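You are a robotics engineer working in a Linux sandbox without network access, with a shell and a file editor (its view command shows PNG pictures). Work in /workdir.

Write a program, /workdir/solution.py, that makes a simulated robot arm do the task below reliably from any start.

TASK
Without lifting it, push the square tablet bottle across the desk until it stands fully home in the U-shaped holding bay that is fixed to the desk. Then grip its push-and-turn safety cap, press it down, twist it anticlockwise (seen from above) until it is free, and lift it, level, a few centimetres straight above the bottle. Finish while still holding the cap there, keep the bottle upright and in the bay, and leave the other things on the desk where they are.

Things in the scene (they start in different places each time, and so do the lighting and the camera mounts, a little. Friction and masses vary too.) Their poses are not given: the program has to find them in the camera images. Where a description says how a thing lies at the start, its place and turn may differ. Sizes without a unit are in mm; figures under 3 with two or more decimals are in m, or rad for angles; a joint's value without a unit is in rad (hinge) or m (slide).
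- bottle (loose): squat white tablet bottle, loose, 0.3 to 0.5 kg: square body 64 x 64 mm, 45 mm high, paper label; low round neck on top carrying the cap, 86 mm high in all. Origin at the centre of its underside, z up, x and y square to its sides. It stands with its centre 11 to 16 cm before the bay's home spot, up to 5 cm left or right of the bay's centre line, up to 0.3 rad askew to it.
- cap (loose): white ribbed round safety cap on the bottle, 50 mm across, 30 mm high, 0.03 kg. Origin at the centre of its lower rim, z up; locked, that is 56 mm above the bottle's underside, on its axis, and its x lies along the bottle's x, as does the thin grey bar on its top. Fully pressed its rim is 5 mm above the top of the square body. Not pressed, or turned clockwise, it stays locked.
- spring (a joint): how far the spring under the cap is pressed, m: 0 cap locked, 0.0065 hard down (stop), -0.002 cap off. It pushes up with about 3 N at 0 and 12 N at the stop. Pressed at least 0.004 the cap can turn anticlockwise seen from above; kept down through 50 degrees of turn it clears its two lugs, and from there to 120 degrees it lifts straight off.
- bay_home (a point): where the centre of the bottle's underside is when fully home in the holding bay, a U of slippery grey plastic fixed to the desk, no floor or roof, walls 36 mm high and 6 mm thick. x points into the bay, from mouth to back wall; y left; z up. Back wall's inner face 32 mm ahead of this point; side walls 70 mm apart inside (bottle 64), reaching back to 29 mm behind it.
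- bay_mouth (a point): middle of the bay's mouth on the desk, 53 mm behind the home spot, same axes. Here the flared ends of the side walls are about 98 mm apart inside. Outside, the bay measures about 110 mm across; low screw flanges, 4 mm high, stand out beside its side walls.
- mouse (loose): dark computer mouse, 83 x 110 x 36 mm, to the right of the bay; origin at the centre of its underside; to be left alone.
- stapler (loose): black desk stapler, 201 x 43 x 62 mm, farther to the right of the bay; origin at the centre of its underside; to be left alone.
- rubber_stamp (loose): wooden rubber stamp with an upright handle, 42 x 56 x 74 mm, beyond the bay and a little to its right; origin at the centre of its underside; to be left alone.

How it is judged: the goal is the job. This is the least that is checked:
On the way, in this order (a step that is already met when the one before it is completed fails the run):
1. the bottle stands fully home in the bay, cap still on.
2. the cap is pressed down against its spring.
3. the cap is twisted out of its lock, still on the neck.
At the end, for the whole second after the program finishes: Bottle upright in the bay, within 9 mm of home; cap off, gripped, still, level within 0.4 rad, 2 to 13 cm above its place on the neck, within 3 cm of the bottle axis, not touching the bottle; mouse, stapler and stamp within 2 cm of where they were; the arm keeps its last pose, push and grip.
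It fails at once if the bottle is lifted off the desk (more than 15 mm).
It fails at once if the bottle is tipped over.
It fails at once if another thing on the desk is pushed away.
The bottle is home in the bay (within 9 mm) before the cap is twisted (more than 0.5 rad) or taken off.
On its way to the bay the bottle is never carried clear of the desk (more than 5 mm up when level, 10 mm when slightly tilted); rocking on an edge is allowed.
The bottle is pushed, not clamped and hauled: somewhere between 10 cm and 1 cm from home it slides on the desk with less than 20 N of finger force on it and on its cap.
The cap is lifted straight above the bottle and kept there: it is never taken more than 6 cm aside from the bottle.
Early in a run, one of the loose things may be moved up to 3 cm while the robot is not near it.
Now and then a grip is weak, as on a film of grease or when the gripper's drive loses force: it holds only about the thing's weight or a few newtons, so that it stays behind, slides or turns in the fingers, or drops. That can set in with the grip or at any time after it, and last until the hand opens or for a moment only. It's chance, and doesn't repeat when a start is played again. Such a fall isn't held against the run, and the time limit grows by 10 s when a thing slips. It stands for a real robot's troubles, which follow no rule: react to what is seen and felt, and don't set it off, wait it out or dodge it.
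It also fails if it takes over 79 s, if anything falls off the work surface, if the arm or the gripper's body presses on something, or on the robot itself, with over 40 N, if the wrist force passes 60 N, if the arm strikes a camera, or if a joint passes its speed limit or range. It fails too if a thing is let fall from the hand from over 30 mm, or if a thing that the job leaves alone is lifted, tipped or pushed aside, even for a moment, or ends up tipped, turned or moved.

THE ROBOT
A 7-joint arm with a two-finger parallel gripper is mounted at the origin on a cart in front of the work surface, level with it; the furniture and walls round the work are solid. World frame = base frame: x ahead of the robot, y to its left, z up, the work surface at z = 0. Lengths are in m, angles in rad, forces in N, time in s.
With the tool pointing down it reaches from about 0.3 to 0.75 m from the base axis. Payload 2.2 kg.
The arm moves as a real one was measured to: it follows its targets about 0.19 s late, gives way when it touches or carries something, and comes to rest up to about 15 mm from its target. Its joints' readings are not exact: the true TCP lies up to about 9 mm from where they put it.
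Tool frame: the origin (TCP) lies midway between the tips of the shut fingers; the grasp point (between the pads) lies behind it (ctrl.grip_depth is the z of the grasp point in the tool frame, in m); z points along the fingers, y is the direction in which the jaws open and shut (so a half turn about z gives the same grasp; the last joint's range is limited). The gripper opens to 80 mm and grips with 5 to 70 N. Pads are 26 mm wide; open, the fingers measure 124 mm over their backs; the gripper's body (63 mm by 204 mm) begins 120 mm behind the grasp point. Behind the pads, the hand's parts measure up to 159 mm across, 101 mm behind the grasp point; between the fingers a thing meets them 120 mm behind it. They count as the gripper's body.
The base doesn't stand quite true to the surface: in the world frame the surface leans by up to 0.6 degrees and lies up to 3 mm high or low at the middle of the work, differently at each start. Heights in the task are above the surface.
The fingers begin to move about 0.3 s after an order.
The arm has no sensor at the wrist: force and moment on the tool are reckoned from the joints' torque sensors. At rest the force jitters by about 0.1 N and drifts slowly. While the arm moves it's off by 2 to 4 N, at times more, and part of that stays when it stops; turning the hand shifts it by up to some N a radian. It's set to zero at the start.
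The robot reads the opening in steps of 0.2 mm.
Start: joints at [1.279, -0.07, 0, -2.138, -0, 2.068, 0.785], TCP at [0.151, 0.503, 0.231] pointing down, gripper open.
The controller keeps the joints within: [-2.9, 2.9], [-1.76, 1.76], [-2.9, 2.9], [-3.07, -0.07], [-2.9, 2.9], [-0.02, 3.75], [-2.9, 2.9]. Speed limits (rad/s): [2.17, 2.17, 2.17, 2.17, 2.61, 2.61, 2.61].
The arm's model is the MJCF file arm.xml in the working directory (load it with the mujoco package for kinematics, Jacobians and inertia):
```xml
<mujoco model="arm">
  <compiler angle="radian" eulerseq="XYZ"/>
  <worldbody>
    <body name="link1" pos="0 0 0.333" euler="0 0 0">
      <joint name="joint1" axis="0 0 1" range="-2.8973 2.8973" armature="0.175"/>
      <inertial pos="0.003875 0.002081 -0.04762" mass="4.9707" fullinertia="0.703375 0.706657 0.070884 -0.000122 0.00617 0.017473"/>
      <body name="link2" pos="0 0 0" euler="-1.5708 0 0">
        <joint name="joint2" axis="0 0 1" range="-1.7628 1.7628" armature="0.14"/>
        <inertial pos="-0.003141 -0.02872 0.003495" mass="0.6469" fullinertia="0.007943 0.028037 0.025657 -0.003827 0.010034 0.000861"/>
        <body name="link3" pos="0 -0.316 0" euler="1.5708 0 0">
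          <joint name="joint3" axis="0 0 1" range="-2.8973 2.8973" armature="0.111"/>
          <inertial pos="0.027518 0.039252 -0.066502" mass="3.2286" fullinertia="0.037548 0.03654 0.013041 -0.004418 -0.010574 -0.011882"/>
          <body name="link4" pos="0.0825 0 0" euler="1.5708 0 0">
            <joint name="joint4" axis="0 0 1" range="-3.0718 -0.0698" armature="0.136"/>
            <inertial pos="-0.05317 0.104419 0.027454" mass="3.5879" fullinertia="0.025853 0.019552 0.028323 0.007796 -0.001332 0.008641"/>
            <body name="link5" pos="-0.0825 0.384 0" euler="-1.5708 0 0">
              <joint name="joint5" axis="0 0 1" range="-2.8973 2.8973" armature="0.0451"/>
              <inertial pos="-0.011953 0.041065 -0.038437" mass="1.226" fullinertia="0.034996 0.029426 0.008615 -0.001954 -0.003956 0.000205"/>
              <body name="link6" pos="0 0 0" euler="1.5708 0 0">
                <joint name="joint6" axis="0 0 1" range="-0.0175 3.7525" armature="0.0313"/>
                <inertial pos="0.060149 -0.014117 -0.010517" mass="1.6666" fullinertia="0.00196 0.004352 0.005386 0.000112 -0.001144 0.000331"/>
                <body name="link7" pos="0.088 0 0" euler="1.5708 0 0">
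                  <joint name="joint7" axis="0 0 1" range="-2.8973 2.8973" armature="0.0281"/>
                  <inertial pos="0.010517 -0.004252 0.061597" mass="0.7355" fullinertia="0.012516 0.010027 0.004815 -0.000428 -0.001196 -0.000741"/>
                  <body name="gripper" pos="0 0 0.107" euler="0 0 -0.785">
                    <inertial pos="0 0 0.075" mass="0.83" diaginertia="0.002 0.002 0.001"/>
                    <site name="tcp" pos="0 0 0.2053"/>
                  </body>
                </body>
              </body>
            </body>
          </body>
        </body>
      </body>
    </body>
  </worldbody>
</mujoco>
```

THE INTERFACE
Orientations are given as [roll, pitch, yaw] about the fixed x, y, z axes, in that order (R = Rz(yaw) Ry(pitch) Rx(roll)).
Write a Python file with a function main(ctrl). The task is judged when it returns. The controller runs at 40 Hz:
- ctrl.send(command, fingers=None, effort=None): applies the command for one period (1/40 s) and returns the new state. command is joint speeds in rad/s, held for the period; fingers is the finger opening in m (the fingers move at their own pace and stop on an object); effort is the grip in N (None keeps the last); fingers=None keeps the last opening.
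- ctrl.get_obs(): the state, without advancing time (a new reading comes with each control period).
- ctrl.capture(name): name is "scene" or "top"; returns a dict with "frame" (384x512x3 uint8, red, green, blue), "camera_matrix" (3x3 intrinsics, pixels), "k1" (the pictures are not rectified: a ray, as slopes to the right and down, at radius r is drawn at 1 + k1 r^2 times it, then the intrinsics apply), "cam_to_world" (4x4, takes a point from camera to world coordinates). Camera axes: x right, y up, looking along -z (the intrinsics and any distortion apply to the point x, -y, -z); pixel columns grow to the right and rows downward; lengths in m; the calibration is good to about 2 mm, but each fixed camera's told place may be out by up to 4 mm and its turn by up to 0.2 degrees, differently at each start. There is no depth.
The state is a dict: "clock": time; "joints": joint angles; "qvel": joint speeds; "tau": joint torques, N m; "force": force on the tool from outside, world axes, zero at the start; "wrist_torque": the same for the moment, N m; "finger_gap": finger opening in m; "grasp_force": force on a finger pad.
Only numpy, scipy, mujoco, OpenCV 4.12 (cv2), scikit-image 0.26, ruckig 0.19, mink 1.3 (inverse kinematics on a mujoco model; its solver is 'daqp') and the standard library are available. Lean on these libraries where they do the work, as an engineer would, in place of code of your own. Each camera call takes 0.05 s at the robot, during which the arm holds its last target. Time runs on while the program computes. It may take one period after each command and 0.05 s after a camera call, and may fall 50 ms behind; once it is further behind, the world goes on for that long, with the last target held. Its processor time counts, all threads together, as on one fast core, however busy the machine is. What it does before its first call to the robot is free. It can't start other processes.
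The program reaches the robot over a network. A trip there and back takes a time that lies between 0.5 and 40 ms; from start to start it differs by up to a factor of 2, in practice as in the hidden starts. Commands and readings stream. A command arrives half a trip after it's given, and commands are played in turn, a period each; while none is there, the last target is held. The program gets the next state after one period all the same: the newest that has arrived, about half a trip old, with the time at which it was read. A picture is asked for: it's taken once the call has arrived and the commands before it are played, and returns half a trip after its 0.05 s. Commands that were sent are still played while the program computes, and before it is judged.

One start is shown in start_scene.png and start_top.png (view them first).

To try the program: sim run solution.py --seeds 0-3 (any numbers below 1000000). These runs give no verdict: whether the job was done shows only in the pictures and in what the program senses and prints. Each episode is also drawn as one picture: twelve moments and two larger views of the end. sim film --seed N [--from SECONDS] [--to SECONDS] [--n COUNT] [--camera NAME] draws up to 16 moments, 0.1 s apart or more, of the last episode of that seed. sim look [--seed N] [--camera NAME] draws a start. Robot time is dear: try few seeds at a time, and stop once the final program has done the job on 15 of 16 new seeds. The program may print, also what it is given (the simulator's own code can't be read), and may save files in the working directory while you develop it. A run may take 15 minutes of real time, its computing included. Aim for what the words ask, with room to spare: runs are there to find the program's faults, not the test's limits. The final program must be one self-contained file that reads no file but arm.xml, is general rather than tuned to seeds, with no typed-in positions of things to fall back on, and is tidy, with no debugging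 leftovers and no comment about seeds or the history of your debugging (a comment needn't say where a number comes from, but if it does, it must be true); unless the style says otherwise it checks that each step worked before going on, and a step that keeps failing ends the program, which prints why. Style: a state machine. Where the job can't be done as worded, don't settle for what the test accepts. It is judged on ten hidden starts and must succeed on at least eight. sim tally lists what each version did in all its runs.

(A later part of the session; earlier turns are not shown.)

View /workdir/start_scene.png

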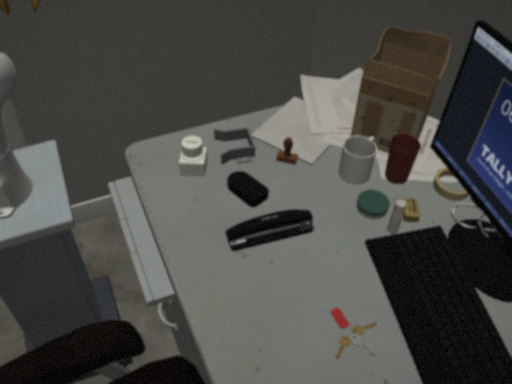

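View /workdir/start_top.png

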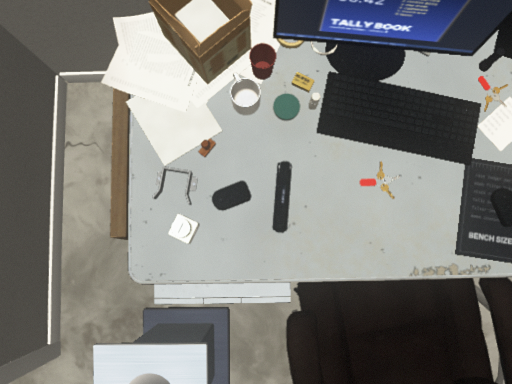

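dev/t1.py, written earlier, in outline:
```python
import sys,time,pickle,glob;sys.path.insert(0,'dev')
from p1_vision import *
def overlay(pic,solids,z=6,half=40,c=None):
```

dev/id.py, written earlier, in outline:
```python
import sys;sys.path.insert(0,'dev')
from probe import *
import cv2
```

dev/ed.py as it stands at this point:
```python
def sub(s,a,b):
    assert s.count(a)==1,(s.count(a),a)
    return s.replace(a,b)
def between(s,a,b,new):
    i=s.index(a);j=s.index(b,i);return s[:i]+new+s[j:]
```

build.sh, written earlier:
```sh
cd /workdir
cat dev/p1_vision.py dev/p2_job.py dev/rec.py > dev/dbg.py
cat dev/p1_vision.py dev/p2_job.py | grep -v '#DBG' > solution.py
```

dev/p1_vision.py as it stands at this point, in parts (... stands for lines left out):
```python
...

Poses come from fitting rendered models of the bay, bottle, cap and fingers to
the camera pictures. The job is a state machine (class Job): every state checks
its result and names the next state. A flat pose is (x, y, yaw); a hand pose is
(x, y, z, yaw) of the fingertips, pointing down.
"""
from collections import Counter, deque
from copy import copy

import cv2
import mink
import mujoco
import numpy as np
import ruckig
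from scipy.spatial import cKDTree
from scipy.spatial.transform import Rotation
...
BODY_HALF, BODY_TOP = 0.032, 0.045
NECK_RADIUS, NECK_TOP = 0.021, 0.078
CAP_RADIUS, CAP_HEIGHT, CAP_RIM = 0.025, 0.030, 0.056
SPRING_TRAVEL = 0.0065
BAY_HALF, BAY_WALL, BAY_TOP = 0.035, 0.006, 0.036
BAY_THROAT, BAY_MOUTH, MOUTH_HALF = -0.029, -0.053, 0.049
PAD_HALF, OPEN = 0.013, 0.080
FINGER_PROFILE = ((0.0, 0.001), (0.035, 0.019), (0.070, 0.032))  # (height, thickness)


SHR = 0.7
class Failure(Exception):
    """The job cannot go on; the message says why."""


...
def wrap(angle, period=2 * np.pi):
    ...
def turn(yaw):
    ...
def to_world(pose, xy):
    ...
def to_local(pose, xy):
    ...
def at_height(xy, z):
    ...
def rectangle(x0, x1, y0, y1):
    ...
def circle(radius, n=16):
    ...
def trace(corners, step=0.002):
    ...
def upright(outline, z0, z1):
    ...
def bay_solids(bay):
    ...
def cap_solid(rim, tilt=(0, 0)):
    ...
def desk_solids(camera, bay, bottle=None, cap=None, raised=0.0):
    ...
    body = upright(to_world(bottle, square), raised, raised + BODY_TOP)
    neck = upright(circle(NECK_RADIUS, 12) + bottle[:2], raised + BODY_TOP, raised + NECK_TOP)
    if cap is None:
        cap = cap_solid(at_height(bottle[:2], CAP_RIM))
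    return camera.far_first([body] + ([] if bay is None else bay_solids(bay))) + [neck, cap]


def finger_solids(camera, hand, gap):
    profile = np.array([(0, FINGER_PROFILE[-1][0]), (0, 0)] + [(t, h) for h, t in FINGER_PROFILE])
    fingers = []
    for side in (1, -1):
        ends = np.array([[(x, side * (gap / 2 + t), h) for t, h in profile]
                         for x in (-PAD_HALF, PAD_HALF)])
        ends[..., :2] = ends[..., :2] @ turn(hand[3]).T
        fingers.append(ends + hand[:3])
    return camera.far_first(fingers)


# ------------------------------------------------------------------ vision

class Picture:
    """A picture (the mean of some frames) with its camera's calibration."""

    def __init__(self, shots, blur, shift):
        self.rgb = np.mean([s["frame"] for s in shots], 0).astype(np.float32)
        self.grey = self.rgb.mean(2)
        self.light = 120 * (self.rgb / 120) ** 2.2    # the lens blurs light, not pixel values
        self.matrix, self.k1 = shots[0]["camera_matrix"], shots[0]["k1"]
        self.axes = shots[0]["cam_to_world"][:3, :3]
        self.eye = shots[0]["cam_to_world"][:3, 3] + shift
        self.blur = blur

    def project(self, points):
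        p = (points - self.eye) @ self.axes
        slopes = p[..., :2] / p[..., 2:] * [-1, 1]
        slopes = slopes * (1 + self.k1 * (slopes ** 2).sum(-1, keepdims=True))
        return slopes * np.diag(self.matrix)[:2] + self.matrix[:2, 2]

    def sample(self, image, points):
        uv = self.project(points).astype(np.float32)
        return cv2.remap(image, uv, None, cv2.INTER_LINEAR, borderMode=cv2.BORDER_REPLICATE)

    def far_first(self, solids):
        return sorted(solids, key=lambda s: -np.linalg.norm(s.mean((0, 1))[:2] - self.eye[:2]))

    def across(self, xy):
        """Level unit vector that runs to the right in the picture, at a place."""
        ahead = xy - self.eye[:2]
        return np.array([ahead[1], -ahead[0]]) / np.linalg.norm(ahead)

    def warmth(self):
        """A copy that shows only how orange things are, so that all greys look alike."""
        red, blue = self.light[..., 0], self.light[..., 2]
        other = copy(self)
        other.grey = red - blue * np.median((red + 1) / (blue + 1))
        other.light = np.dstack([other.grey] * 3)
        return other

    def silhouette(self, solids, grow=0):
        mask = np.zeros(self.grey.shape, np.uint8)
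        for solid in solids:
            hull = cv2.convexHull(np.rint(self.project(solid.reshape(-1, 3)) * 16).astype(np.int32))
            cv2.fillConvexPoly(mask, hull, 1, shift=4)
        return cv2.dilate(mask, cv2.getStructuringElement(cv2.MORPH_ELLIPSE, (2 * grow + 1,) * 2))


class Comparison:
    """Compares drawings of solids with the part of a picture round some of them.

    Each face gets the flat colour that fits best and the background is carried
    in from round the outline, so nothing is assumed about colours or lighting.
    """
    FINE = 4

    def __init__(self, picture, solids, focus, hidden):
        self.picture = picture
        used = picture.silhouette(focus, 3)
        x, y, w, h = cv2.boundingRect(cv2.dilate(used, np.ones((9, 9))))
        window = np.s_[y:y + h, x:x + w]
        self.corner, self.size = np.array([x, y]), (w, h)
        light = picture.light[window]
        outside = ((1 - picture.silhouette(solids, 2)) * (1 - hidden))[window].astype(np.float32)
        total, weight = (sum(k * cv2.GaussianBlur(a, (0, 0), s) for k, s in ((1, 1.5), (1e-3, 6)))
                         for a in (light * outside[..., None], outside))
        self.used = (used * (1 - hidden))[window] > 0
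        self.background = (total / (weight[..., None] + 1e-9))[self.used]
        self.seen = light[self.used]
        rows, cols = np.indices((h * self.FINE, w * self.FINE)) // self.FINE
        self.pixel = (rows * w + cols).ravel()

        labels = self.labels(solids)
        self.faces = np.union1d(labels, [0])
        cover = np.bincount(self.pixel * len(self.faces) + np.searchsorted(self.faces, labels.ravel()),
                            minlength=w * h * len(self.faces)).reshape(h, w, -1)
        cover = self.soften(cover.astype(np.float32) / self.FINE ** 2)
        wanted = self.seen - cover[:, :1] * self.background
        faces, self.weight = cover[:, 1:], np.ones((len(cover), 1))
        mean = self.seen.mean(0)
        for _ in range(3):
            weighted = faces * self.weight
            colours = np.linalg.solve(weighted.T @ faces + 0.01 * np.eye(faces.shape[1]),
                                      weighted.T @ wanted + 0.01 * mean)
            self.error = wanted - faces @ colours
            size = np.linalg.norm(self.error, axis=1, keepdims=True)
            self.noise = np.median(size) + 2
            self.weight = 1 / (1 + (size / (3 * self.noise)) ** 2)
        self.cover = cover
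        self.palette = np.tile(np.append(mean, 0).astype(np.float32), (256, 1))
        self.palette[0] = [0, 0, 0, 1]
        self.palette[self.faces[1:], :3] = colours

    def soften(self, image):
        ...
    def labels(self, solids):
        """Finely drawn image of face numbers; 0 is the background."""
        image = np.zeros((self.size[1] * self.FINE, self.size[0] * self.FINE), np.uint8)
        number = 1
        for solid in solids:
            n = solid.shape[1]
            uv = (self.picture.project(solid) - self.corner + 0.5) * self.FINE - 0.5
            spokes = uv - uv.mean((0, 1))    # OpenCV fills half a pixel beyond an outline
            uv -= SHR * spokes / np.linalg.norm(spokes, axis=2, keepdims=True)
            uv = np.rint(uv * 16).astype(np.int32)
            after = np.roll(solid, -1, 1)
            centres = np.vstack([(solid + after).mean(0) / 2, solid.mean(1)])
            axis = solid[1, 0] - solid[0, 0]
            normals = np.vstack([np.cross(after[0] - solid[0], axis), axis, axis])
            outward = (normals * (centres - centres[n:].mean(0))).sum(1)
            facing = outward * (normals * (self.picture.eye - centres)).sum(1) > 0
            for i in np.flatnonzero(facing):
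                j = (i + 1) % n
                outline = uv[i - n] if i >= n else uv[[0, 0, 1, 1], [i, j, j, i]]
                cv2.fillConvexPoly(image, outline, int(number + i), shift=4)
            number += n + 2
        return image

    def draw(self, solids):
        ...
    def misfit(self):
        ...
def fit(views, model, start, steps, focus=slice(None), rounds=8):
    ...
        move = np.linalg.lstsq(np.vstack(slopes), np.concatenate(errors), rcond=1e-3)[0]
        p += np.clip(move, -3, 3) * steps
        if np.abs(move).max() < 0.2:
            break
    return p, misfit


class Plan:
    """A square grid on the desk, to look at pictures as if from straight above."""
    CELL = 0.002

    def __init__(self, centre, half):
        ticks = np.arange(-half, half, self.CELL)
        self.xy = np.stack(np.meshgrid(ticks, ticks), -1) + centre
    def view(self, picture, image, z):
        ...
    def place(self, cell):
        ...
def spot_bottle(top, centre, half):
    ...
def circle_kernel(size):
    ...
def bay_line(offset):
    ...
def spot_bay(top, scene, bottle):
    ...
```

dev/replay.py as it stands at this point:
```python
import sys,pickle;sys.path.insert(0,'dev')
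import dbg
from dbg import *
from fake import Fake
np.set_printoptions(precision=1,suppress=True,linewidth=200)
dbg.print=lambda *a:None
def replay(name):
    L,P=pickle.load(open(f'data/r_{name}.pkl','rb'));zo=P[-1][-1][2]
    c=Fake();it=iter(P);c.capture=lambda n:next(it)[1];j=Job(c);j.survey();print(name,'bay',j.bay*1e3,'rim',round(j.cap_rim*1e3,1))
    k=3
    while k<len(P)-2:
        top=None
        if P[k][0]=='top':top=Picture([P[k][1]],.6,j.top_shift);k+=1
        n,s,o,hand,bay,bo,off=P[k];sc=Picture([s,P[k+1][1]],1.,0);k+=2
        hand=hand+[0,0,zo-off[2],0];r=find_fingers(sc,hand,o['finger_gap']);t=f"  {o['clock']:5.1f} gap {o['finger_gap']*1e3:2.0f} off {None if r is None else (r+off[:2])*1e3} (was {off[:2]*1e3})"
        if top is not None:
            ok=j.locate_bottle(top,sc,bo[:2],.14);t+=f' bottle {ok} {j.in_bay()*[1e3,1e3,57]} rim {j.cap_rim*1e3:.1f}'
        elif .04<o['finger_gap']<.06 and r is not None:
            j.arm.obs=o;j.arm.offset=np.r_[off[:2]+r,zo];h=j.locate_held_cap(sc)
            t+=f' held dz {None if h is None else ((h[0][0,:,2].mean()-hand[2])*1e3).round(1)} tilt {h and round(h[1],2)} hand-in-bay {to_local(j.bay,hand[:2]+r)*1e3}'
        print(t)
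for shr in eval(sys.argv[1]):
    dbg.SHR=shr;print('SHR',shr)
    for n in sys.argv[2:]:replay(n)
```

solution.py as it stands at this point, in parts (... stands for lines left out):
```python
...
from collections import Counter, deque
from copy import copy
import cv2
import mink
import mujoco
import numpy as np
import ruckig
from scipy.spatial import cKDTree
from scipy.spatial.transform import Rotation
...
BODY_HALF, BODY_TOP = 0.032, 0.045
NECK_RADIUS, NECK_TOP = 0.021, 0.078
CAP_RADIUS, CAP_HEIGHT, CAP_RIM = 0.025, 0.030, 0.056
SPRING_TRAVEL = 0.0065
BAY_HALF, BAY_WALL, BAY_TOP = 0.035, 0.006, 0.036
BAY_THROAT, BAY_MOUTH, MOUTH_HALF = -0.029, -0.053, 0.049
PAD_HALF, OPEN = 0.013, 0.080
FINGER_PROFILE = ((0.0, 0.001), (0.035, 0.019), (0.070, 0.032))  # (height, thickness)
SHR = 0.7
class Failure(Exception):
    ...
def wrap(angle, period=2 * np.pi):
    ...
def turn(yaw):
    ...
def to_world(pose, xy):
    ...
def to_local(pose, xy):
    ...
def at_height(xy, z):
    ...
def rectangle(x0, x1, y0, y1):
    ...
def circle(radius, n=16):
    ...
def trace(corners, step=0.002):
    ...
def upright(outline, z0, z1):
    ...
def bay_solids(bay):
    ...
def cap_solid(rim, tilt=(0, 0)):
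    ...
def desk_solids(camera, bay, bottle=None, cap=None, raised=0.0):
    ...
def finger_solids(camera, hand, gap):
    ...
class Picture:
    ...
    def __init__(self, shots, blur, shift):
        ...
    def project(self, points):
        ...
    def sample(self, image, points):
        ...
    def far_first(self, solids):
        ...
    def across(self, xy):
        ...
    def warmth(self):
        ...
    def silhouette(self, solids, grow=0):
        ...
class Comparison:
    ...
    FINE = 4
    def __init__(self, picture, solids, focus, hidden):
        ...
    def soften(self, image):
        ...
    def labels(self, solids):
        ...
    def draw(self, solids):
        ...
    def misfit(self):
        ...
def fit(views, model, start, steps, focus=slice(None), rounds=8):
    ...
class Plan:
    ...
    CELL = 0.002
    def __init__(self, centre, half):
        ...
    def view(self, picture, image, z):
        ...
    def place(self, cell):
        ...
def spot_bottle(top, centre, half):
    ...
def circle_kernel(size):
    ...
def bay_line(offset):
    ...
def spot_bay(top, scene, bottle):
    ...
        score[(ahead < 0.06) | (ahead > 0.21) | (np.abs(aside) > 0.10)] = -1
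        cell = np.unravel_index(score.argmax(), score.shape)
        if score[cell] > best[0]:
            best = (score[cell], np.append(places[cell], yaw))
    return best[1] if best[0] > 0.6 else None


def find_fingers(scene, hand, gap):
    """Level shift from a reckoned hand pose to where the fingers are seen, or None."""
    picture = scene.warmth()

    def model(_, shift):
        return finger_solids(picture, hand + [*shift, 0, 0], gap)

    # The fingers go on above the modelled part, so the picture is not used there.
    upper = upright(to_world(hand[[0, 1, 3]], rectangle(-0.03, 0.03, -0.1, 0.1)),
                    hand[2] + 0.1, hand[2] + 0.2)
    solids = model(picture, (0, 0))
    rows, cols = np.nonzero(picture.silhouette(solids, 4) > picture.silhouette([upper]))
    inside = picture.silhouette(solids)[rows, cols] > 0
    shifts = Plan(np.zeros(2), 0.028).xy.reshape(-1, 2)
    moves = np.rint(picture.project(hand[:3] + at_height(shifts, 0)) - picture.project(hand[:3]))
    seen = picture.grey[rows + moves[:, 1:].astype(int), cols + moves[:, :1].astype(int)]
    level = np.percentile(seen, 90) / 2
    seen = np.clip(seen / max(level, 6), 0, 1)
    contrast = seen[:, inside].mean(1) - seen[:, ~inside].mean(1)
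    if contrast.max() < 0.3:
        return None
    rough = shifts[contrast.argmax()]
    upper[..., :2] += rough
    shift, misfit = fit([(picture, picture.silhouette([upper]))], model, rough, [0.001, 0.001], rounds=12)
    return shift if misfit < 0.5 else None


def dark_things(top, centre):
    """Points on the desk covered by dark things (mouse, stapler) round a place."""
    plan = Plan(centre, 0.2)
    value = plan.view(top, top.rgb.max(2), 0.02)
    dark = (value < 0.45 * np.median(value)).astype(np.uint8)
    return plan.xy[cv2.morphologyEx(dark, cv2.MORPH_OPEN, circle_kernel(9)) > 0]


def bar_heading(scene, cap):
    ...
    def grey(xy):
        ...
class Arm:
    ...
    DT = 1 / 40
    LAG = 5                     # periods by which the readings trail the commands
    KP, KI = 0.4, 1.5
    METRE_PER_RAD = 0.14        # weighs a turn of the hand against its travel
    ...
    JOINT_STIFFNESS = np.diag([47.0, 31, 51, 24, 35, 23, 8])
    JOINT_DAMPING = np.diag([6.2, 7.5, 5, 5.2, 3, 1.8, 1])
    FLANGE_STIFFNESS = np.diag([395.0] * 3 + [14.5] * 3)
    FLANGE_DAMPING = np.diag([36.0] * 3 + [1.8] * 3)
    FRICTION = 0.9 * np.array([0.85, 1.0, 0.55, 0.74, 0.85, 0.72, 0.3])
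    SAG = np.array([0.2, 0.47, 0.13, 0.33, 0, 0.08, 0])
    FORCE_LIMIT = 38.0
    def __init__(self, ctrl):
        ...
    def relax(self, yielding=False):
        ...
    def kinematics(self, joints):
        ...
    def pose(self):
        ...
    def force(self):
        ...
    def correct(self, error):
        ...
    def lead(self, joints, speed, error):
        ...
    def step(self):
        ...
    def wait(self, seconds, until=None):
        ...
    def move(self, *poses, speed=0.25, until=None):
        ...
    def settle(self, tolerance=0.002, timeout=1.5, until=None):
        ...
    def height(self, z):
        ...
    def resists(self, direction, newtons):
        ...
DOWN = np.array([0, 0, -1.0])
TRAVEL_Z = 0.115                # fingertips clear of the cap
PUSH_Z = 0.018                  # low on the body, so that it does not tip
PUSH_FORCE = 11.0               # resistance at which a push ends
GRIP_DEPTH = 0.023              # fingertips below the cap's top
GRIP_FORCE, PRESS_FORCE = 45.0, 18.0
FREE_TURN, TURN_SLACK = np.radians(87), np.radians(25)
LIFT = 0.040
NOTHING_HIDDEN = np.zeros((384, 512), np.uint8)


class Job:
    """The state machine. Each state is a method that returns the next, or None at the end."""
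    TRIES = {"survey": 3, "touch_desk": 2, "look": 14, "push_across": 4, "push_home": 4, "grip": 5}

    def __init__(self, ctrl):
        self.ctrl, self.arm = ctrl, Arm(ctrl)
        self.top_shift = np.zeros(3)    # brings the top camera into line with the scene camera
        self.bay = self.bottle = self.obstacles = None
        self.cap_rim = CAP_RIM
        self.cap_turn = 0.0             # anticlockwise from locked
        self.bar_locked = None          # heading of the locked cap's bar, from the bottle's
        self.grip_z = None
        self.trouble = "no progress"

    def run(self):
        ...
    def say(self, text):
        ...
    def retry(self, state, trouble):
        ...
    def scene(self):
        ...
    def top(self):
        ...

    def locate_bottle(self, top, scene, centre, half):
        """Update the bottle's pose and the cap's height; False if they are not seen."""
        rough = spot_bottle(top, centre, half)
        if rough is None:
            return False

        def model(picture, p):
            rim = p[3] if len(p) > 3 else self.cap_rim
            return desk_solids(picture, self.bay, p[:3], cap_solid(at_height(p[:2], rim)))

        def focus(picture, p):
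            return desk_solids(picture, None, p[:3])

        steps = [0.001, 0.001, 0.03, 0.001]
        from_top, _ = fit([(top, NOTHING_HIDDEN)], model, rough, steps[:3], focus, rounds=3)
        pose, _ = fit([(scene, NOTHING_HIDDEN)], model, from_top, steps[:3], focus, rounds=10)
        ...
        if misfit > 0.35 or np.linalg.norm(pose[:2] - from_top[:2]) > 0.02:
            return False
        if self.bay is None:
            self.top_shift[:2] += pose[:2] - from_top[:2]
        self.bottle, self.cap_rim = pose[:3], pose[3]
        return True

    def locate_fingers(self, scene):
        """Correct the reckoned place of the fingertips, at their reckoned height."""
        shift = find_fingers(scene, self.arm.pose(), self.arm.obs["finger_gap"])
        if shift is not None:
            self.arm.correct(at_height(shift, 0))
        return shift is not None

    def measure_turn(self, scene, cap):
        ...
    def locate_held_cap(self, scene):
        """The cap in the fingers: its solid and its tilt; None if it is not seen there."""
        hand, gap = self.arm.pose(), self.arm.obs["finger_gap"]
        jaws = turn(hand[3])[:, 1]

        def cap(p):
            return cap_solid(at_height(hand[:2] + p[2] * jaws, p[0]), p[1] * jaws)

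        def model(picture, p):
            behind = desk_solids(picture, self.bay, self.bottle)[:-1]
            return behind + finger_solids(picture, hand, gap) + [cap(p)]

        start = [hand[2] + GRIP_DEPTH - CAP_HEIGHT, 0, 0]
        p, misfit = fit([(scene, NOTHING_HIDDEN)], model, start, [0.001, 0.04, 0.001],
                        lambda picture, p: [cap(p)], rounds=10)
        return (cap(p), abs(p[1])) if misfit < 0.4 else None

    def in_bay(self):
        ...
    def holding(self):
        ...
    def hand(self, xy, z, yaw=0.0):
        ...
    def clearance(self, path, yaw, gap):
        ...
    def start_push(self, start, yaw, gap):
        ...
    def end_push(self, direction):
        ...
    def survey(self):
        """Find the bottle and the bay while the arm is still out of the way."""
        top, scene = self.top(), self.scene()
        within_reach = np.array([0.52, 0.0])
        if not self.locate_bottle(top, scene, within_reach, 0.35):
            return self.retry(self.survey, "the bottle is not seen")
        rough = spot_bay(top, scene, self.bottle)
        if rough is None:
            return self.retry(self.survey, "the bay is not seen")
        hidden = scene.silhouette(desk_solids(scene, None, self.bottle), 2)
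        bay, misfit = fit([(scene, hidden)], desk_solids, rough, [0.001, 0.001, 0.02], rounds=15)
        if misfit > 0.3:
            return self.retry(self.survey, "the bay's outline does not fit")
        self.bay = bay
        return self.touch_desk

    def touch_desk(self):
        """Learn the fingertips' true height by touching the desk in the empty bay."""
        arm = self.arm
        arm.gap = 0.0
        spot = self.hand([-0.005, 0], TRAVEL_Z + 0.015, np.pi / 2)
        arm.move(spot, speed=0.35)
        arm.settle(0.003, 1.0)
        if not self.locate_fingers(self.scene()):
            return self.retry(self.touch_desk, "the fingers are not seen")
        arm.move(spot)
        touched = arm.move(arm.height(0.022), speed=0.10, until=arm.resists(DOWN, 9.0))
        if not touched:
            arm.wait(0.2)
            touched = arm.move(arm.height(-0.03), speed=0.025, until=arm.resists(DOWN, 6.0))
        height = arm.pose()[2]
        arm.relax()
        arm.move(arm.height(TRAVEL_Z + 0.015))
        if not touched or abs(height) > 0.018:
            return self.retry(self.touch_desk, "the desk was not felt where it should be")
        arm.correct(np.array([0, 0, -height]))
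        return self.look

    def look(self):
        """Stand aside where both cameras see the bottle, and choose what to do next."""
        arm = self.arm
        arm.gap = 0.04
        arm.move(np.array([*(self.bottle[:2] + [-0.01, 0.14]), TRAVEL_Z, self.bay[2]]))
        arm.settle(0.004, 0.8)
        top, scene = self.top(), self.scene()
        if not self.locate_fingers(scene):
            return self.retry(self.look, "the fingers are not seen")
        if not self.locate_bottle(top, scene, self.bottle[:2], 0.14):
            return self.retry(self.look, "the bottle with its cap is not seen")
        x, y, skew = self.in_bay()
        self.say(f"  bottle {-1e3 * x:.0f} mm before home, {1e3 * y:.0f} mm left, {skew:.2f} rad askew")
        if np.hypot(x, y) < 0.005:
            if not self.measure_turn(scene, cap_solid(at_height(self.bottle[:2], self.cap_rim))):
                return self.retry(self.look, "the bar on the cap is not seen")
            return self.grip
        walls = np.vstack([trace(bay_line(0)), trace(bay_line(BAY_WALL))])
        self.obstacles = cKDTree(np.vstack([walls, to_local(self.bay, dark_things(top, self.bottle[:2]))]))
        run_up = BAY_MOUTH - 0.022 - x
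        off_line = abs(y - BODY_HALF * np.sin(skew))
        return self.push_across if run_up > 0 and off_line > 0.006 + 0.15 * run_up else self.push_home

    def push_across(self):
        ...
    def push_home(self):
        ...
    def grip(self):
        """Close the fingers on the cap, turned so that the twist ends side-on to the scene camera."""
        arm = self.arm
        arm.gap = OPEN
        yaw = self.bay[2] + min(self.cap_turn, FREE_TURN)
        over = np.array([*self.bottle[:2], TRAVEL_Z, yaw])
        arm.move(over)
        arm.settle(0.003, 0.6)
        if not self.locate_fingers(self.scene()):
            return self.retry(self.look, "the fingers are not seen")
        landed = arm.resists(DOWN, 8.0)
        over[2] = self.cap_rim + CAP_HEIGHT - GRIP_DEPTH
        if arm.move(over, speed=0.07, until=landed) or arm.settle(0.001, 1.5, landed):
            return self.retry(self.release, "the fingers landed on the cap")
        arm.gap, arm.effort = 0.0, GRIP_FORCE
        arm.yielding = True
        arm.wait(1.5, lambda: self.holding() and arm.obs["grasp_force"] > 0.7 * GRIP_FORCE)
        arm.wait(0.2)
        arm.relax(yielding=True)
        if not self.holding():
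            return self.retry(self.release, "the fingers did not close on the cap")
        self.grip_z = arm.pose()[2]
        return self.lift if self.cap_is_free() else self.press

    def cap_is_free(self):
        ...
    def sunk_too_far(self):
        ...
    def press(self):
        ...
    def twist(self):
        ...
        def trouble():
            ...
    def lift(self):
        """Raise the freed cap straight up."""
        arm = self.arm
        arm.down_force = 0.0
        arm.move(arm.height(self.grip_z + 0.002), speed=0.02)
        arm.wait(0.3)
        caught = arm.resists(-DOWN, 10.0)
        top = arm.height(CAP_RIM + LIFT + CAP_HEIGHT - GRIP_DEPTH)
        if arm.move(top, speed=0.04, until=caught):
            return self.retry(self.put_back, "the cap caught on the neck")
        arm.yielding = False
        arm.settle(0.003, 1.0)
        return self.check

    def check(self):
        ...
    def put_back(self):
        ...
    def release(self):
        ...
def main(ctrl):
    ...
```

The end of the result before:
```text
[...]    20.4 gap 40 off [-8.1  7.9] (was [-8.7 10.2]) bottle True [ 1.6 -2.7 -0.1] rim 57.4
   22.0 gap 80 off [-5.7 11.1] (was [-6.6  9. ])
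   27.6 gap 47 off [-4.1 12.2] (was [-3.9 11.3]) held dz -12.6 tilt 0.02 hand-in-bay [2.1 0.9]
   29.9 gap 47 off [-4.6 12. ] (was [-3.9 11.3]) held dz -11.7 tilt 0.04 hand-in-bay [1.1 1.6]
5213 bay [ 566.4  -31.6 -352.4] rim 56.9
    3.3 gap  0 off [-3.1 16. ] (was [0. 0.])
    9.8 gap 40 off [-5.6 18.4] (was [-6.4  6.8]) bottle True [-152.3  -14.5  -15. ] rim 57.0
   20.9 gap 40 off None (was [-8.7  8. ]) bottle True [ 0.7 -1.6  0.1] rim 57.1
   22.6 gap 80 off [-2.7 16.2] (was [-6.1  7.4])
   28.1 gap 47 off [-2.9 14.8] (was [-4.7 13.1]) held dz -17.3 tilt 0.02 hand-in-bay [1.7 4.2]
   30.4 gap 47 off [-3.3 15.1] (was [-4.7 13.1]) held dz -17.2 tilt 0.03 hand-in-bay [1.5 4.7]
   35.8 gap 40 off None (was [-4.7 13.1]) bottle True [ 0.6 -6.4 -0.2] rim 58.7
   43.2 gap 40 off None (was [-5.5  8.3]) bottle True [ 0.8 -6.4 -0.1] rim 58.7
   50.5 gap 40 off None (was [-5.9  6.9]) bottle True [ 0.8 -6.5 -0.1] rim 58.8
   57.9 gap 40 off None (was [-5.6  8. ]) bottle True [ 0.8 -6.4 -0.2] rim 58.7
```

```bash
cd /workdir; cat > dev/t8.py <<'E'
import sys,pickle;sys.path.insert(0,'dev')
from t1 import overlay,sheet
from dbg import *
from id import fk
ims=[]
for name in ('5213','0634','4732'):
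    L,P=pickle.load(open(f'data/r_{name}.pkl','rb'));zo=P[-1][-1][2]
    i=next(i for i,l in enumerate(L) if l['offset'][2]!=0)
    print(name);
    for l in L[i-75:i-35:2]:print(round(l['clock'],2),(fk(l['joints'])[0][2]*1e3).round(1),(l['goal'][2]*1e3).round(1),l['force'].round(1),round(l['grasp_force'],1))
    seen=set()
    for a,b in zip(P,P[1:]):
        n,s,o,hand,bay,bo,off=a;g=round(o['finger_gap']*1e3)
        if n==b[0]=='scene' and o is b[2] and bay is not None and g not in seen:
            seen.add(g);sc=Picture([s,b[1]],1.,0);hand=hand+[0,0,zo-off[2],0];r=find_fingers(sc,hand,o['finger_gap'])
            so=finger_solids(sc,hand+[*r,0,0],o['finger_gap']);c=hand[:3]+[0,0,.01]
            ims.append(overlay(sc,so,5,24,c));w=sc.warmth();w.rgb=np.clip(w.light+20,0,None);ims.append(overlay(w,so,5,24,c))
sheet(ims,'pics/a.png',8)
E
python dev/t8.py
```

View /workdir/pics/a.png

```text
5213
5.88 19.4 16.8 [ 2.3 -1.3  1.7] 0.0
5.93 18.4 15.5 [ 2.3 -1.1  1.4] 0.0
5.98 17.2 14.3 [ 2.5 -0.7  1.8] 0.0
6.03 16.0 13.0 [ 2.5 -0.4  1.6] 0.0
6.08 14.7 11.8 [ 3.  -0.7  1.4] 0.0
6.13 13.4 10.5 [ 2.5 -0.9  1.5] 0.0
6.18 12.0 9.3 [ 1.9 -1.2  1.6] 0.0
6.23 10.6 8.0 [ 2.2 -1.2  1.5] 0.0
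6.28 9.2 6.8 [ 2.  -1.1  0.9] 0.0
6.33 7.9 5.5 [ 1.7 -0.9  1.4] 0.0
6.38 6.5 4.3 [ 2.1 -0.9  1.6] 0.0
6.43 5.3 3.0 [1.3 0.4 1.5] 0.0
6.48 4.0 1.8 [2.5 0.1 1.7] 0.0
6.53 3.1 0.5 [0.5 0.6 9.6] 4.5
6.58 3.3 -0.7 [-0.6  0.4  7.8] 2.8
6.63 3.3 3.3 [-0.2  0.3  7.5] 2.9
6.68 3.3 3.8 [0.  0.2 7.6] 3.0
6.73 3.5 4.9 [ 0.5 -0.3  4.3] 1.6
6.78 4.1 7.3 [ 2.6 -0.3  0.6] 0.0
6.83 5.1 11.0 [ 2.3 -0.4 -0.5] 0.0
           fingers rough [-0.008  0.008] [-0.003  0.016] misfit 0.31 contrast 0.71
           fingers rough [-0.    0.01] [0.001 0.012] misfit 0.21 contrast 0.38
           fingers rough [0.002 0.002] [0.003 0.009] misfit 0.35 contrast 0.54
           fingers rough [-0.    -0.006] [0.002 0.002] misfit 0.23 contrast 0.70
0634
6.61 12.0 9.3 [-1.4 -1.6  1.3] 0.0
6.66 10.6 8.0 [-1.2 -1.7  1.6] 0.0
6.71 9.2 6.8 [-0.4 -2.1  0.8] 0.0
6.76 7.8 5.5 [ 0.3 -1.7  0.9] 0.0
6.81 6.5 4.3 [ 0.6 -1.9  1.3] 0.0
6.86 5.2 3.0 [ 0.2 -1.4  1.5] 0.0
6.91 4.0 1.8 [ 0.  -1.1  1. ] 0.0
6.96 2.8 0.5 [-0.3 -0.8  2.5] 0.6
7.01 2.3 -0.7 [-2.8 -0.5  8.8] 3.6
7.06 2.4 -2.0 [-2.2 -0.8  7.2] 2.9
7.11 2.4 -3.2 [-2.5 -0.9  7. ] 2.6
7.16 2.4 -4.5 [-2.8 -0.7  7.1] 2.7
7.21 2.4 -5.7 [-2.7 -0.7  8. ] 3.1
7.26 2.3 -7.0 [-2.7 -0.7  8.7] 3.5
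7.31 2.2 -8.2 [-3.1 -0.6 10.1] 4.2
7.36 2.1 2.3 [-3.6 -0.2 11.3] 4.8
7.41 2.0 2.7 [-4.   0.1 12.5] 5.4
7.46 2.7 3.9 [-2.7 -0.8  3.3] 1.3
7.51 3.6 6.2 [-1.4 -1.2 -0.1] 0.0
7.56 4.8 9.9 [-1.8 -1.4 -0.5] 0.0
           fingers rough [-0.008  0.006] [-0.002  0.013] misfit 0.37 contrast 0.81
           fingers rough [-0.004 -0.004] [-0.003 -0.001] misfit 0.18 contrast 0.82
           fingers rough [-0.002 -0.008] [-0.001 -0.007] misfit 0.25 contrast 0.74
           fingers rough [-0.004 -0.008] [ 0.    -0.004] misfit 0.27 contrast 0.69
4732
6.89 15.3 6.2 [0.3 2.8 1.1] 0.0
6.94 13.1 4.9 [1.8 3.1 1.6] 0.0
6.99 10.8 3.7 [2.7 2.7 2.1] 0.0
7.04 8.4 2.4 [2.5 2.  0.9] 0.0
7.09 6.5 1.2 [1.9 1.5 1. ] 0.0
7.14 5.1 -0.1 [1.1 1.3 1.5] 0.0
7.19 4.1 -1.3 [0.9 1.3 1.2] 0.0
7.24 3.4 -2.6 [0.8 1.3 1.3] 0.0
7.29 2.8 -3.8 [0.7 1.1 1.7] 0.0
7.34 2.2 -5.1 [0.8 1.4 2.2] 0.2
7.39 1.8 -6.3 [-0.1  1.   6.1] 2.2
7.44 1.8 -7.6 [-0.5  1.1  6.1] 2.0
7.49 1.8 -8.8 [-0.6  1.2  6.4] 2.3
7.54 1.7 -10.1 [-0.8  1.3  7.7] 2.9
7.59 1.5 -10.0 [-1.3  1.4 10.1] 4.1
7.64 1.4 -9.6 [-1.6  1.4 11.3] 4.7
7.69 1.4 -8.4 [-1.6  1.5 11.4] 4.8
7.74 1.4 -6.1 [-1.6  1.5 11.7] 4.8
7.79 1.4 -2.3 [-1.5  1.4 11.8] 4.9
7.84 1.4 2.9 [-1.6  1.5 11.9] 4.9
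           fingers rough [-0.004  0.002] [-0.002  0.007] misfit 0.27 contrast 0.83
           fingers rough [-0.    -0.002] [0.001 0.002] misfit 0.12 contrast 0.81
           fingers rough [-0.002 -0.004] [-0.    -0.001] misfit 0.21 contrast 0.78
           fingers rough [-0.    -0.006] [ 0.001 -0.   ] misfit 0.24 contrast 0.71
```

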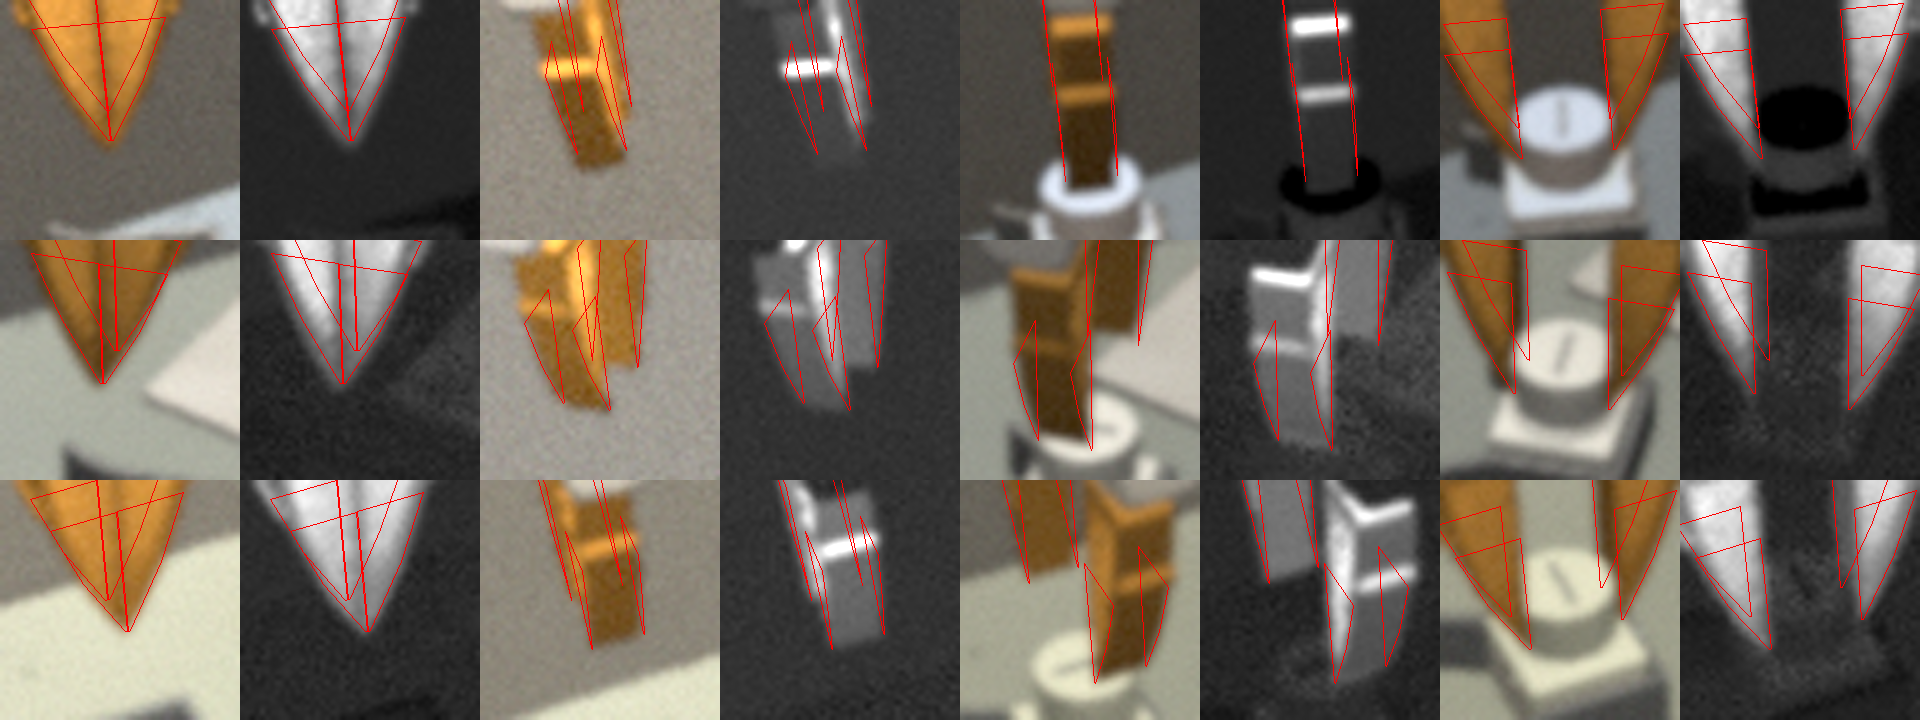

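```bash
cd /workdir; python - <<'E'
import sys;sys.path.insert(0,'dev')
from ed import *
v=open('dev/p1_vision.py').read()
v=sub(v,'SHR = 0.7\n','');v=sub(v,'SHR * spokes','0.7 * spokes')
v=sub(v,'from copy import copy\n','')
v=between(v,'    def warmth','    def silhouette','')
v=sub(v,'''FINGER_PROFILE = ((0.0, 0.001), (0.035, 0.019), (0.070, 0.032))  # (height, thickness)
''','''FINGER_END = ((0.0, 0.001), (0.035, 0.019), (0.070, 0.032))    # (height, thickness)
FINGER_ROOT = ((0.060, 0.030), (0.100, 0.046), (0.140, 0.046))
''')
v=between(v,'def finger_solids','    fingers = []','''def finger_solids(camera, hand, gap, back=FINGER_END):
    profile = [*back, (back[-1][0], 0), (back[0][0], 0)]
''')
v=sub(v,'for t, h in profile','for h, t in profile')
v=sub(v,'''    Each face gets the flat colour that fits best and the background is carried
    in from round the outline, so nothing is assumed about colours or lighting.
''','''    Each face gets the flat colour that fits best, so nothing is assumed about
    colours or lighting. The background is the backdrop (an earlier picture without
    the solids) if there is one, and is otherwise carried in from round the outline.
''')
v=sub(v,'def __init__(self, picture, solids, focus, hidden):','def __init__(self, picture, solids, focus, hidden, backdrop):')
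v=between(v,'        total, weight = (sum','        self.seen =','''        if backdrop is None:
            total, weight = (cv2.GaussianBlur(a, (0, 0), 1.5) + 1e-3 * cv2.GaussianBlur(a, (0, 0), 6)
                             for a in (light * outside[..., None], outside))
            background = total / (weight[..., None] + 1e-9)
        else:
            background = backdrop.light[window]
            background = background * np.median((light / (background + 0.1))[outside > 0], 0)
        self.used = (used * (1 - hidden))[window] > 0
        self.background = background[self.used]
''')
v=between(v,'def fit(','class Plan','''def fit(picture, model, start, steps, focus=None, hidden=0, backdrop=None, rounds=10):
    """Gauss-Newton fit of the parameters p of the solids model(p) to a picture.

    Only the surroundings of the solids focus(p) are compared, and not the pixels
    masked as hidden. Returns the parameters and the misfit.
    """
    p, steps = np.array(start, float), np.asarray(steps)
    for _ in range(rounds):
        c = Comparison(picture, model(p), (focus or model)(p), hidden, backdrop)
        scale = np.sqrt(c.weight)
        slope = np.hstack([c.draw(model(p + d)) - c.draw(model(p - d)) for d in np.diag(steps)]) * scale / 2
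        # Leave out whatever a change of the faces' colours explains as well.
        faces = c.cover[:, 1:] * scale
        slope -= faces @ np.linalg.solve(faces.T @ faces + 0.01 * np.eye(faces.shape[1]), faces.T @ slope)
        slope = slope.reshape(-1, len(p), 3).swapaxes(1, 2).reshape(-1, len(p))
        move = np.linalg.lstsq(slope, (c.error * scale).ravel(), rcond=1e-3)[0]
        p += np.clip(move, -3, 3) * steps
        if np.abs(move).max() < 0.2:
            break
    return p, c.misfit()


''')
v=sub(v,'''            self.noise = np.median(size) + 2
            self.weight = 1 / (1 + (size / (3 * self.noise)) ** 2)''','''            self.weight = 1 / (1 + (size / (3 * np.median(size) + 6)) ** 2)''')
open('dev/p1_vision.py','w').write(v)

s=open('dev/p2_job.py').read()
s=between(s,'def find_fingers','def dark_things','''def find_fingers(scene, backdrop, hand, gap):
    """Level shift from a reckoned hand pose to where the fingers are seen, or None."""
    def ends(shift):
        return finger_solids(scene, hand + [*shift, 0, 0], gap)

    def roots(shift):
        return scene.silhouette(finger_solids(scene, hand + [*shift, 0, 0], gap, FINGER_ROOT), 1)

    def warmth(picture):
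        return np.log((picture.rgb[..., 0] + 5) / (picture.rgb[..., 2] + 5))

    orange = np.clip((warmth(scene) - warmth(backdrop)) / 0.4, 0, 1)
    rows, cols = np.nonzero(scene.silhouette(ends((0, 0)), 4) > roots((0, 0)))
    inside = scene.silhouette(ends((0, 0)))[rows, cols] > 0
    shifts = Plan(np.zeros(2), 0.028).xy.reshape(-1, 2)
    moves = np.rint(scene.project(hand[:3] + at_height(shifts, 0)) - scene.project(hand[:3])).astype(int)
    seen = orange[rows + moves[:, 1:], cols + moves[:, :1]]
    contrast = seen[:, inside].mean(1) - seen[:, ~inside].mean(1)
    if contrast.max() < 0.3:
        return None
    rough = shifts[contrast.argmax()]
    shift, misfit = fit(scene, ends, rough, [0.001, 0.001], hidden=roots(rough), backdrop=backdrop)
    print(f"           fingers rough {rough.round(4)} {shift.round(4)} misfit {misfit:.2f} contrast {contrast.max():.2f}")  #DBG
    return shift if misfit < 0.7 and np.linalg.norm(shift - rough) < 0.012 else None


''')
s=between(s,'        def model(picture, p):\n            rim','        self.say(f"  bottle {pose','''        def refine(picture, start, rounds=10):
            def model(p):
                rim = p[3] if len(p) > 3 else self.cap_rim
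                return desk_solids(picture, self.bay, p[:3], cap_solid(at_height(p[:2], rim)))
            return fit(picture, model, start, [0.001, 0.001, 0.03, 0.001][:len(start)],
                       focus=lambda p: desk_solids(picture, None, p[:3]), rounds=rounds)

        from_top, _ = refine(top, rough, rounds=3)
        pose, _ = refine(scene, from_top)
        pose, misfit = refine(scene, [*pose, self.cap_rim])
''')
s=sub(s,'def locate_fingers(self, scene)','def locate_fingers(self, scene, backdrop)')
s=sub(s,'find_fingers(scene, self.arm','find_fingers(scene, backdrop, self.arm')
s=sub(s,'''        def model(picture, p):
            behind = desk_solids(picture, self.bay, self.bottle)[:-1]
            return behind + finger_solids(picture, hand, gap) + [cap(p)]

''','''        behind = desk_solids(scene, self.bay, self.bottle)[:-1] + finger_solids(scene, hand, gap)
''')
s=between(s,'        p, misfit = fit([(scene, NOTHING_HIDDEN)], model, start, [0.001, 0.04','        self.say(f"  held','''        p, misfit = fit(scene, lambda p: behind + [cap(p)], start, [0.001, 0.04, 0.001],
                        focus=lambda p: [cap(p)], rounds=14)
''')
s=sub(s,'fit([(scene, hidden)], desk_solids, rough, [0.001, 0.001, 0.02], rounds=15)','fit(scene, lambda p: desk_solids(scene, p), rough, [0.001, 0.001, 0.02],\n                          hidden=hidden, rounds=15)')
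s=sub(s,'        self.bay = bay\n','        self.bay, self.first_view = bay, scene\n')
s=sub(s,'''        arm.settle(0.003, 1.0)
        if not self.locate_fingers(self.scene()):''','''        arm.settle(0.003, 1.0)
        if not self.locate_fingers(self.scene(), self.first_view):''')
s=sub(s,'if not self.locate_fingers(self.scene()):','if not self.locate_fingers(self.scene(), self.last_view):')
s=sub(s,'''        if not self.locate_fingers(scene):''','''        self.last_view = scene
        if not self.locate_fingers(scene, self.first_view):''')
s=sub(s,'        self.cap_rim = CAP_RIM\n','        self.first_view = self.last_view = None    # scene pictures, kept as backdrops\n        self.cap_rim = CAP_RIM\n')
s=sub(s,'NOTHING_HIDDEN = np.zeros((384, 512), np.uint8)\n','')
s=sub(s,'FINGER_PROFILE','FINGER_END')
open('dev/p2_job.py','w').write(s)
r=open('dev/replay.py').read()
r=sub(r,"r=find_fingers(sc,hand,","r=find_fingers(sc,lv if o['finger_gap']>.07 else j.first_view,hand,")
r=sub(r,"            ok=j.","            lv=sc;ok=j.")
r=sub(r,"dbg.print=lambda *a:None","last=['']\ndef pr(*a):\n    if 'misfit' in a[0]:last[0]+=a[0].split('misfit')[1]\ndbg.print=pr")
r=sub(r,"        print(t)","        print(t,last[0]);last[0]=''")
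r=sub(r,"hand-in-bay","cap-y-if-pressed {h and round((h[0][0,:,2].mean()-.0495)*1.1e3,1)} hand-in-bay")
r=r[:r.index('for shr')]+"for n in sys.argv[1:]:replay(n)\n"
open('dev/replay.py','w').write(r)
E
sh dev/build.sh;OMP_NUM_THREADS=1 python dev/replay.py 0139 4732 0634 1017 6116 5213
```

```text
0139 bay [ 522.7 -178.7 -230.5] rim 56.5
    4.1 gap  0 off [-3.3  9.1] (was [0. 0.])  0.13 0.12 0.17 contrast 0.87
   10.8 gap 40 off [-4.5 12.9] (was [-3.7  7.3]) bottle True [-123.2   40.9    8.1] rim 56.6  0.27 contrast 0.80 0.13
   20.6 gap 40 off [-3.9 13.8] (was [-3.5 14.9]) bottle True [-130.4   -3.2   -0.5] rim 56.7  0.29 contrast 0.80 0.13
   32.8 gap 40 off [-2.7 14.1] (was [-3.  15.8]) bottle True [0.4 0.7 0.2] rim 56.8  0.21 contrast 0.81 0.09
   35.2 gap 80 off [-1.7 12.9] (was [-5.3  7.6])  0.09 contrast 0.81
   42.1 gap 47 off None (was [-5.3  7.6])  0.72 contrast 0.74
   46.1 gap 47 off [-3.5  7.7] (was [-5.3  7.6]) held dz -2.8 tilt 0.04 cap-y-if-pressed 56.8 hand-in-bay [1.7 2.5]  0.49 contrast 0.76 0.17
4732 bay [ 544.1 -130.8  -26.1] rim 56.6
    4.0 gap  0 off [-4.1  2.4] (was [0. 0.])  0.15 0.10 0.17 contrast 0.88
   10.7 gap 40 off [-3.7  3.1] (was [-3.7  2.7]) bottle True [-132.6  -40.     9.4] rim 56.6  0.22 contrast 0.85 0.14
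   21.0 gap 40 off [-4.   2.9] (was [-3.9  5.5]) bottle True [-131.8    1.    -0.7] rim 57.1  0.21 contrast 0.85 0.14
   33.1 gap 40 off [-3.5  4.2] (was [-4.   5.3]) bottle True [ 0.9 -0.7 -0.3] rim 57.2  0.24 contrast 0.87 0.10
   35.2 gap 80 off [-3.3  4.1] (was [-2.7  6.5])  0.13 contrast 0.87
   41.9 gap 47 off None (was [-2.7  6.5])  0.79 contrast 0.70
   45.0 gap 47 off [-4.3  1.5] (was [-2.7  6.5]) held dz -2.8 tilt 0.05 cap-y-if-pressed 57.4 hand-in-bay [ 0.2 -6.6]  0.48 contrast 0.77 0.23
0634 bay [ 590.4 -162.7 -686.2] rim 55.6
    3.7 gap  0 off [-7.3  6.1] (was [0. 0.])  0.14 0.11 0.17 contrast 0.88
   10.6 gap 40 off [-7.4  8.1] (was [-3.5 12.7]) bottle True [-130.7   22.3  -14.6] rim 55.8  0.27 contrast 0.88 0.14
   18.8 gap 40 off [-7.2  8.5] (was [-6.9 14.1]) bottle True [-124.5   -3.1    0. ] rim 55.6  0.28 contrast 0.87 0.14
   29.1 gap 40 off [-6.7  9.5] (was [-6.6 13.7]) bottle True [1.  1.  0.4] rim 56.3  0.28 contrast 0.85 0.11
   30.9 gap 80 off [-6.1  9.4] (was [-5.8 14.8])  0.07 contrast 0.84
   36.5 gap 47 off [-6.8  2.4] (was [-3.8 15.9]) held dz -3.5 tilt 0.02 cap-y-if-pressed 3.8 hand-in-bay [ 5.3 -8.9]  0.69 contrast 0.69 0.20
   38.9 gap 47 off [-7.5  5.9] (was [-3.8 15.9]) held dz -5.2 tilt 0.04 cap-y-if-pressed 52.7 hand-in-bay [ 3.7 -6.6]  0.47 contrast 0.74 0.16
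1017 bay [ 591.6 -161.5 -375. ] rim 55.7
    3.6 gap  0 off [-7.7 -2.6] (was [0. 0.])  0.13 0.09 0.18 contrast 0.88
   10.3 gap 40 off [-6.9 -0.9] (was [-3.1  7.2]) bottle True [-150.5   -9.2  -11.6] rim 55.7  0.27 contrast 0.85 0.13
   21.2 gap 40 off [-8.1 -0.4] (was [-6.1  2.1]) bottle True [ 0.  -1.1  0.5] rim 56.9  0.37 contrast 0.86 0.12
   22.9 gap 80 off [-6.1  0.9] (was [-5.5  1.4])  0.07 contrast 0.74
   28.6 gap 40 off [-7.8  0.3] (was [-5.9  5.2]) bottle True [ 0.  -4.8  0.2] rim 56.4  0.35 contrast 0.85 0.11
   36.0 gap 40 off [-8.9 -2.1] (was [-5.3  2. ]) bottle True [ 0.1 -4.8  0.1] rim 56.4  0.32 contrast 0.89 0.11
   43.4 gap 40 off [-7.8  1.7] (was [-5.7  0.8]) bottle True [ 0.  -4.9  0.1] rim 56.5  0.33 contrast 0.89 0.11
   50.8 gap 40 off [-8.5 -0.4] (was [-4.9  3.2]) bottle True [ 0.1 -5.   0.1] rim 56.6  0.30 contrast 0.89 0.11
6116 bay [ 533.7 -146.4 -374.7] rim 56.7
    3.5 gap  0 off [-8.4  3.5] (was [0. 0.])  0.11 0.11 0.24 contrast 0.87
    9.9 gap 40 off [-8.7  6.6] (was [-6.5  8. ]) bottle True [-129.7  -13.1  -11.2] rim 57.0  0.29 contrast 0.85 0.11
   20.4 gap 40 off [-8.7  6.1] (was [-8.7 10.2]) bottle True [ 1.6 -2.7 -0.1] rim 57.4  0.28 contrast 0.80 0.09
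   22.0 gap 80 off None (was [-6.6  9. ])  0.61 contrast 0.70
   27.6 gap 47 off [-7.4  2.6] (was [-3.9 11.3]) held dz -3.1 tilt 0.01 cap-y-if-pressed 6.0 hand-in-bay [ 2.6 -9.2]  0.70 contrast 0.76 0.12
   29.9 gap 47 off [-8.7  2.7] (was [-3.9 11.3]) held dz -2.9 tilt 0.03 cap-y-if-pressed 55.4 hand-in-bay [ 0.7 -8.6]  0.59 contrast 0.79 0.12
5213 bay [ 566.3  -31.6 -352.4] rim 56.9
    3.3 gap  0 off None (was [0. 0.])  0.11 0.13 0.46 contrast 0.88
    9.8 gap 40 off [-9.1  4. ] (was [-6.4  6.8]) bottle True [-152.2  -14.5  -14.9] rim 56.9  0.28 contrast 0.84 0.11
   20.9 gap 40 off [-9.3  3.1] (was [-8.7  8. ]) bottle True [ 0.7 -1.6  0.1] rim 57.1  0.23 contrast 0.82 0.09
   22.6 gap 80 off None (was [-6.1  7.4])  0.17 contrast 0.81
   28.1 gap 47 off None (was [-4.7 13.1])  0.70 contrast 0.79
   30.4 gap 47 off [-4. 15.] (was [-4.7 13.1]) held dz -16.9 tilt 0.03 cap-y-if-pressed 39.8 hand-in-bay [0.9 4.3]  0.69 contrast 0.77 0.11
   35.8 gap 40 off [-9.2  3.1] (was [-4.7 13.1]) bottle True [ 0.7 -6.6 -0.3] rim 58.9  0.21 contrast 0.82 0.09
   43.2 gap 40 off [-9.   3.4] (was [-5.5  8.3]) bottle True [ 0.8 -6.6 -0.1] rim 58.9  0.26 contrast 0.83 0.08
   50.5 gap 40 off [-8.9  4.2] (was [-5.9  6.9]) bottle True [ 0.8 -6.6 -0.1] rim 58.9  0.27 contrast 0.82 0.09
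   57.9 gap 40 off [-9.1  3.6] (was [-5.6  8. ]) bottle True [ 0.8 -6.6 -0.2] rim 58.9  0.25 contrast 0.82 0.08
```

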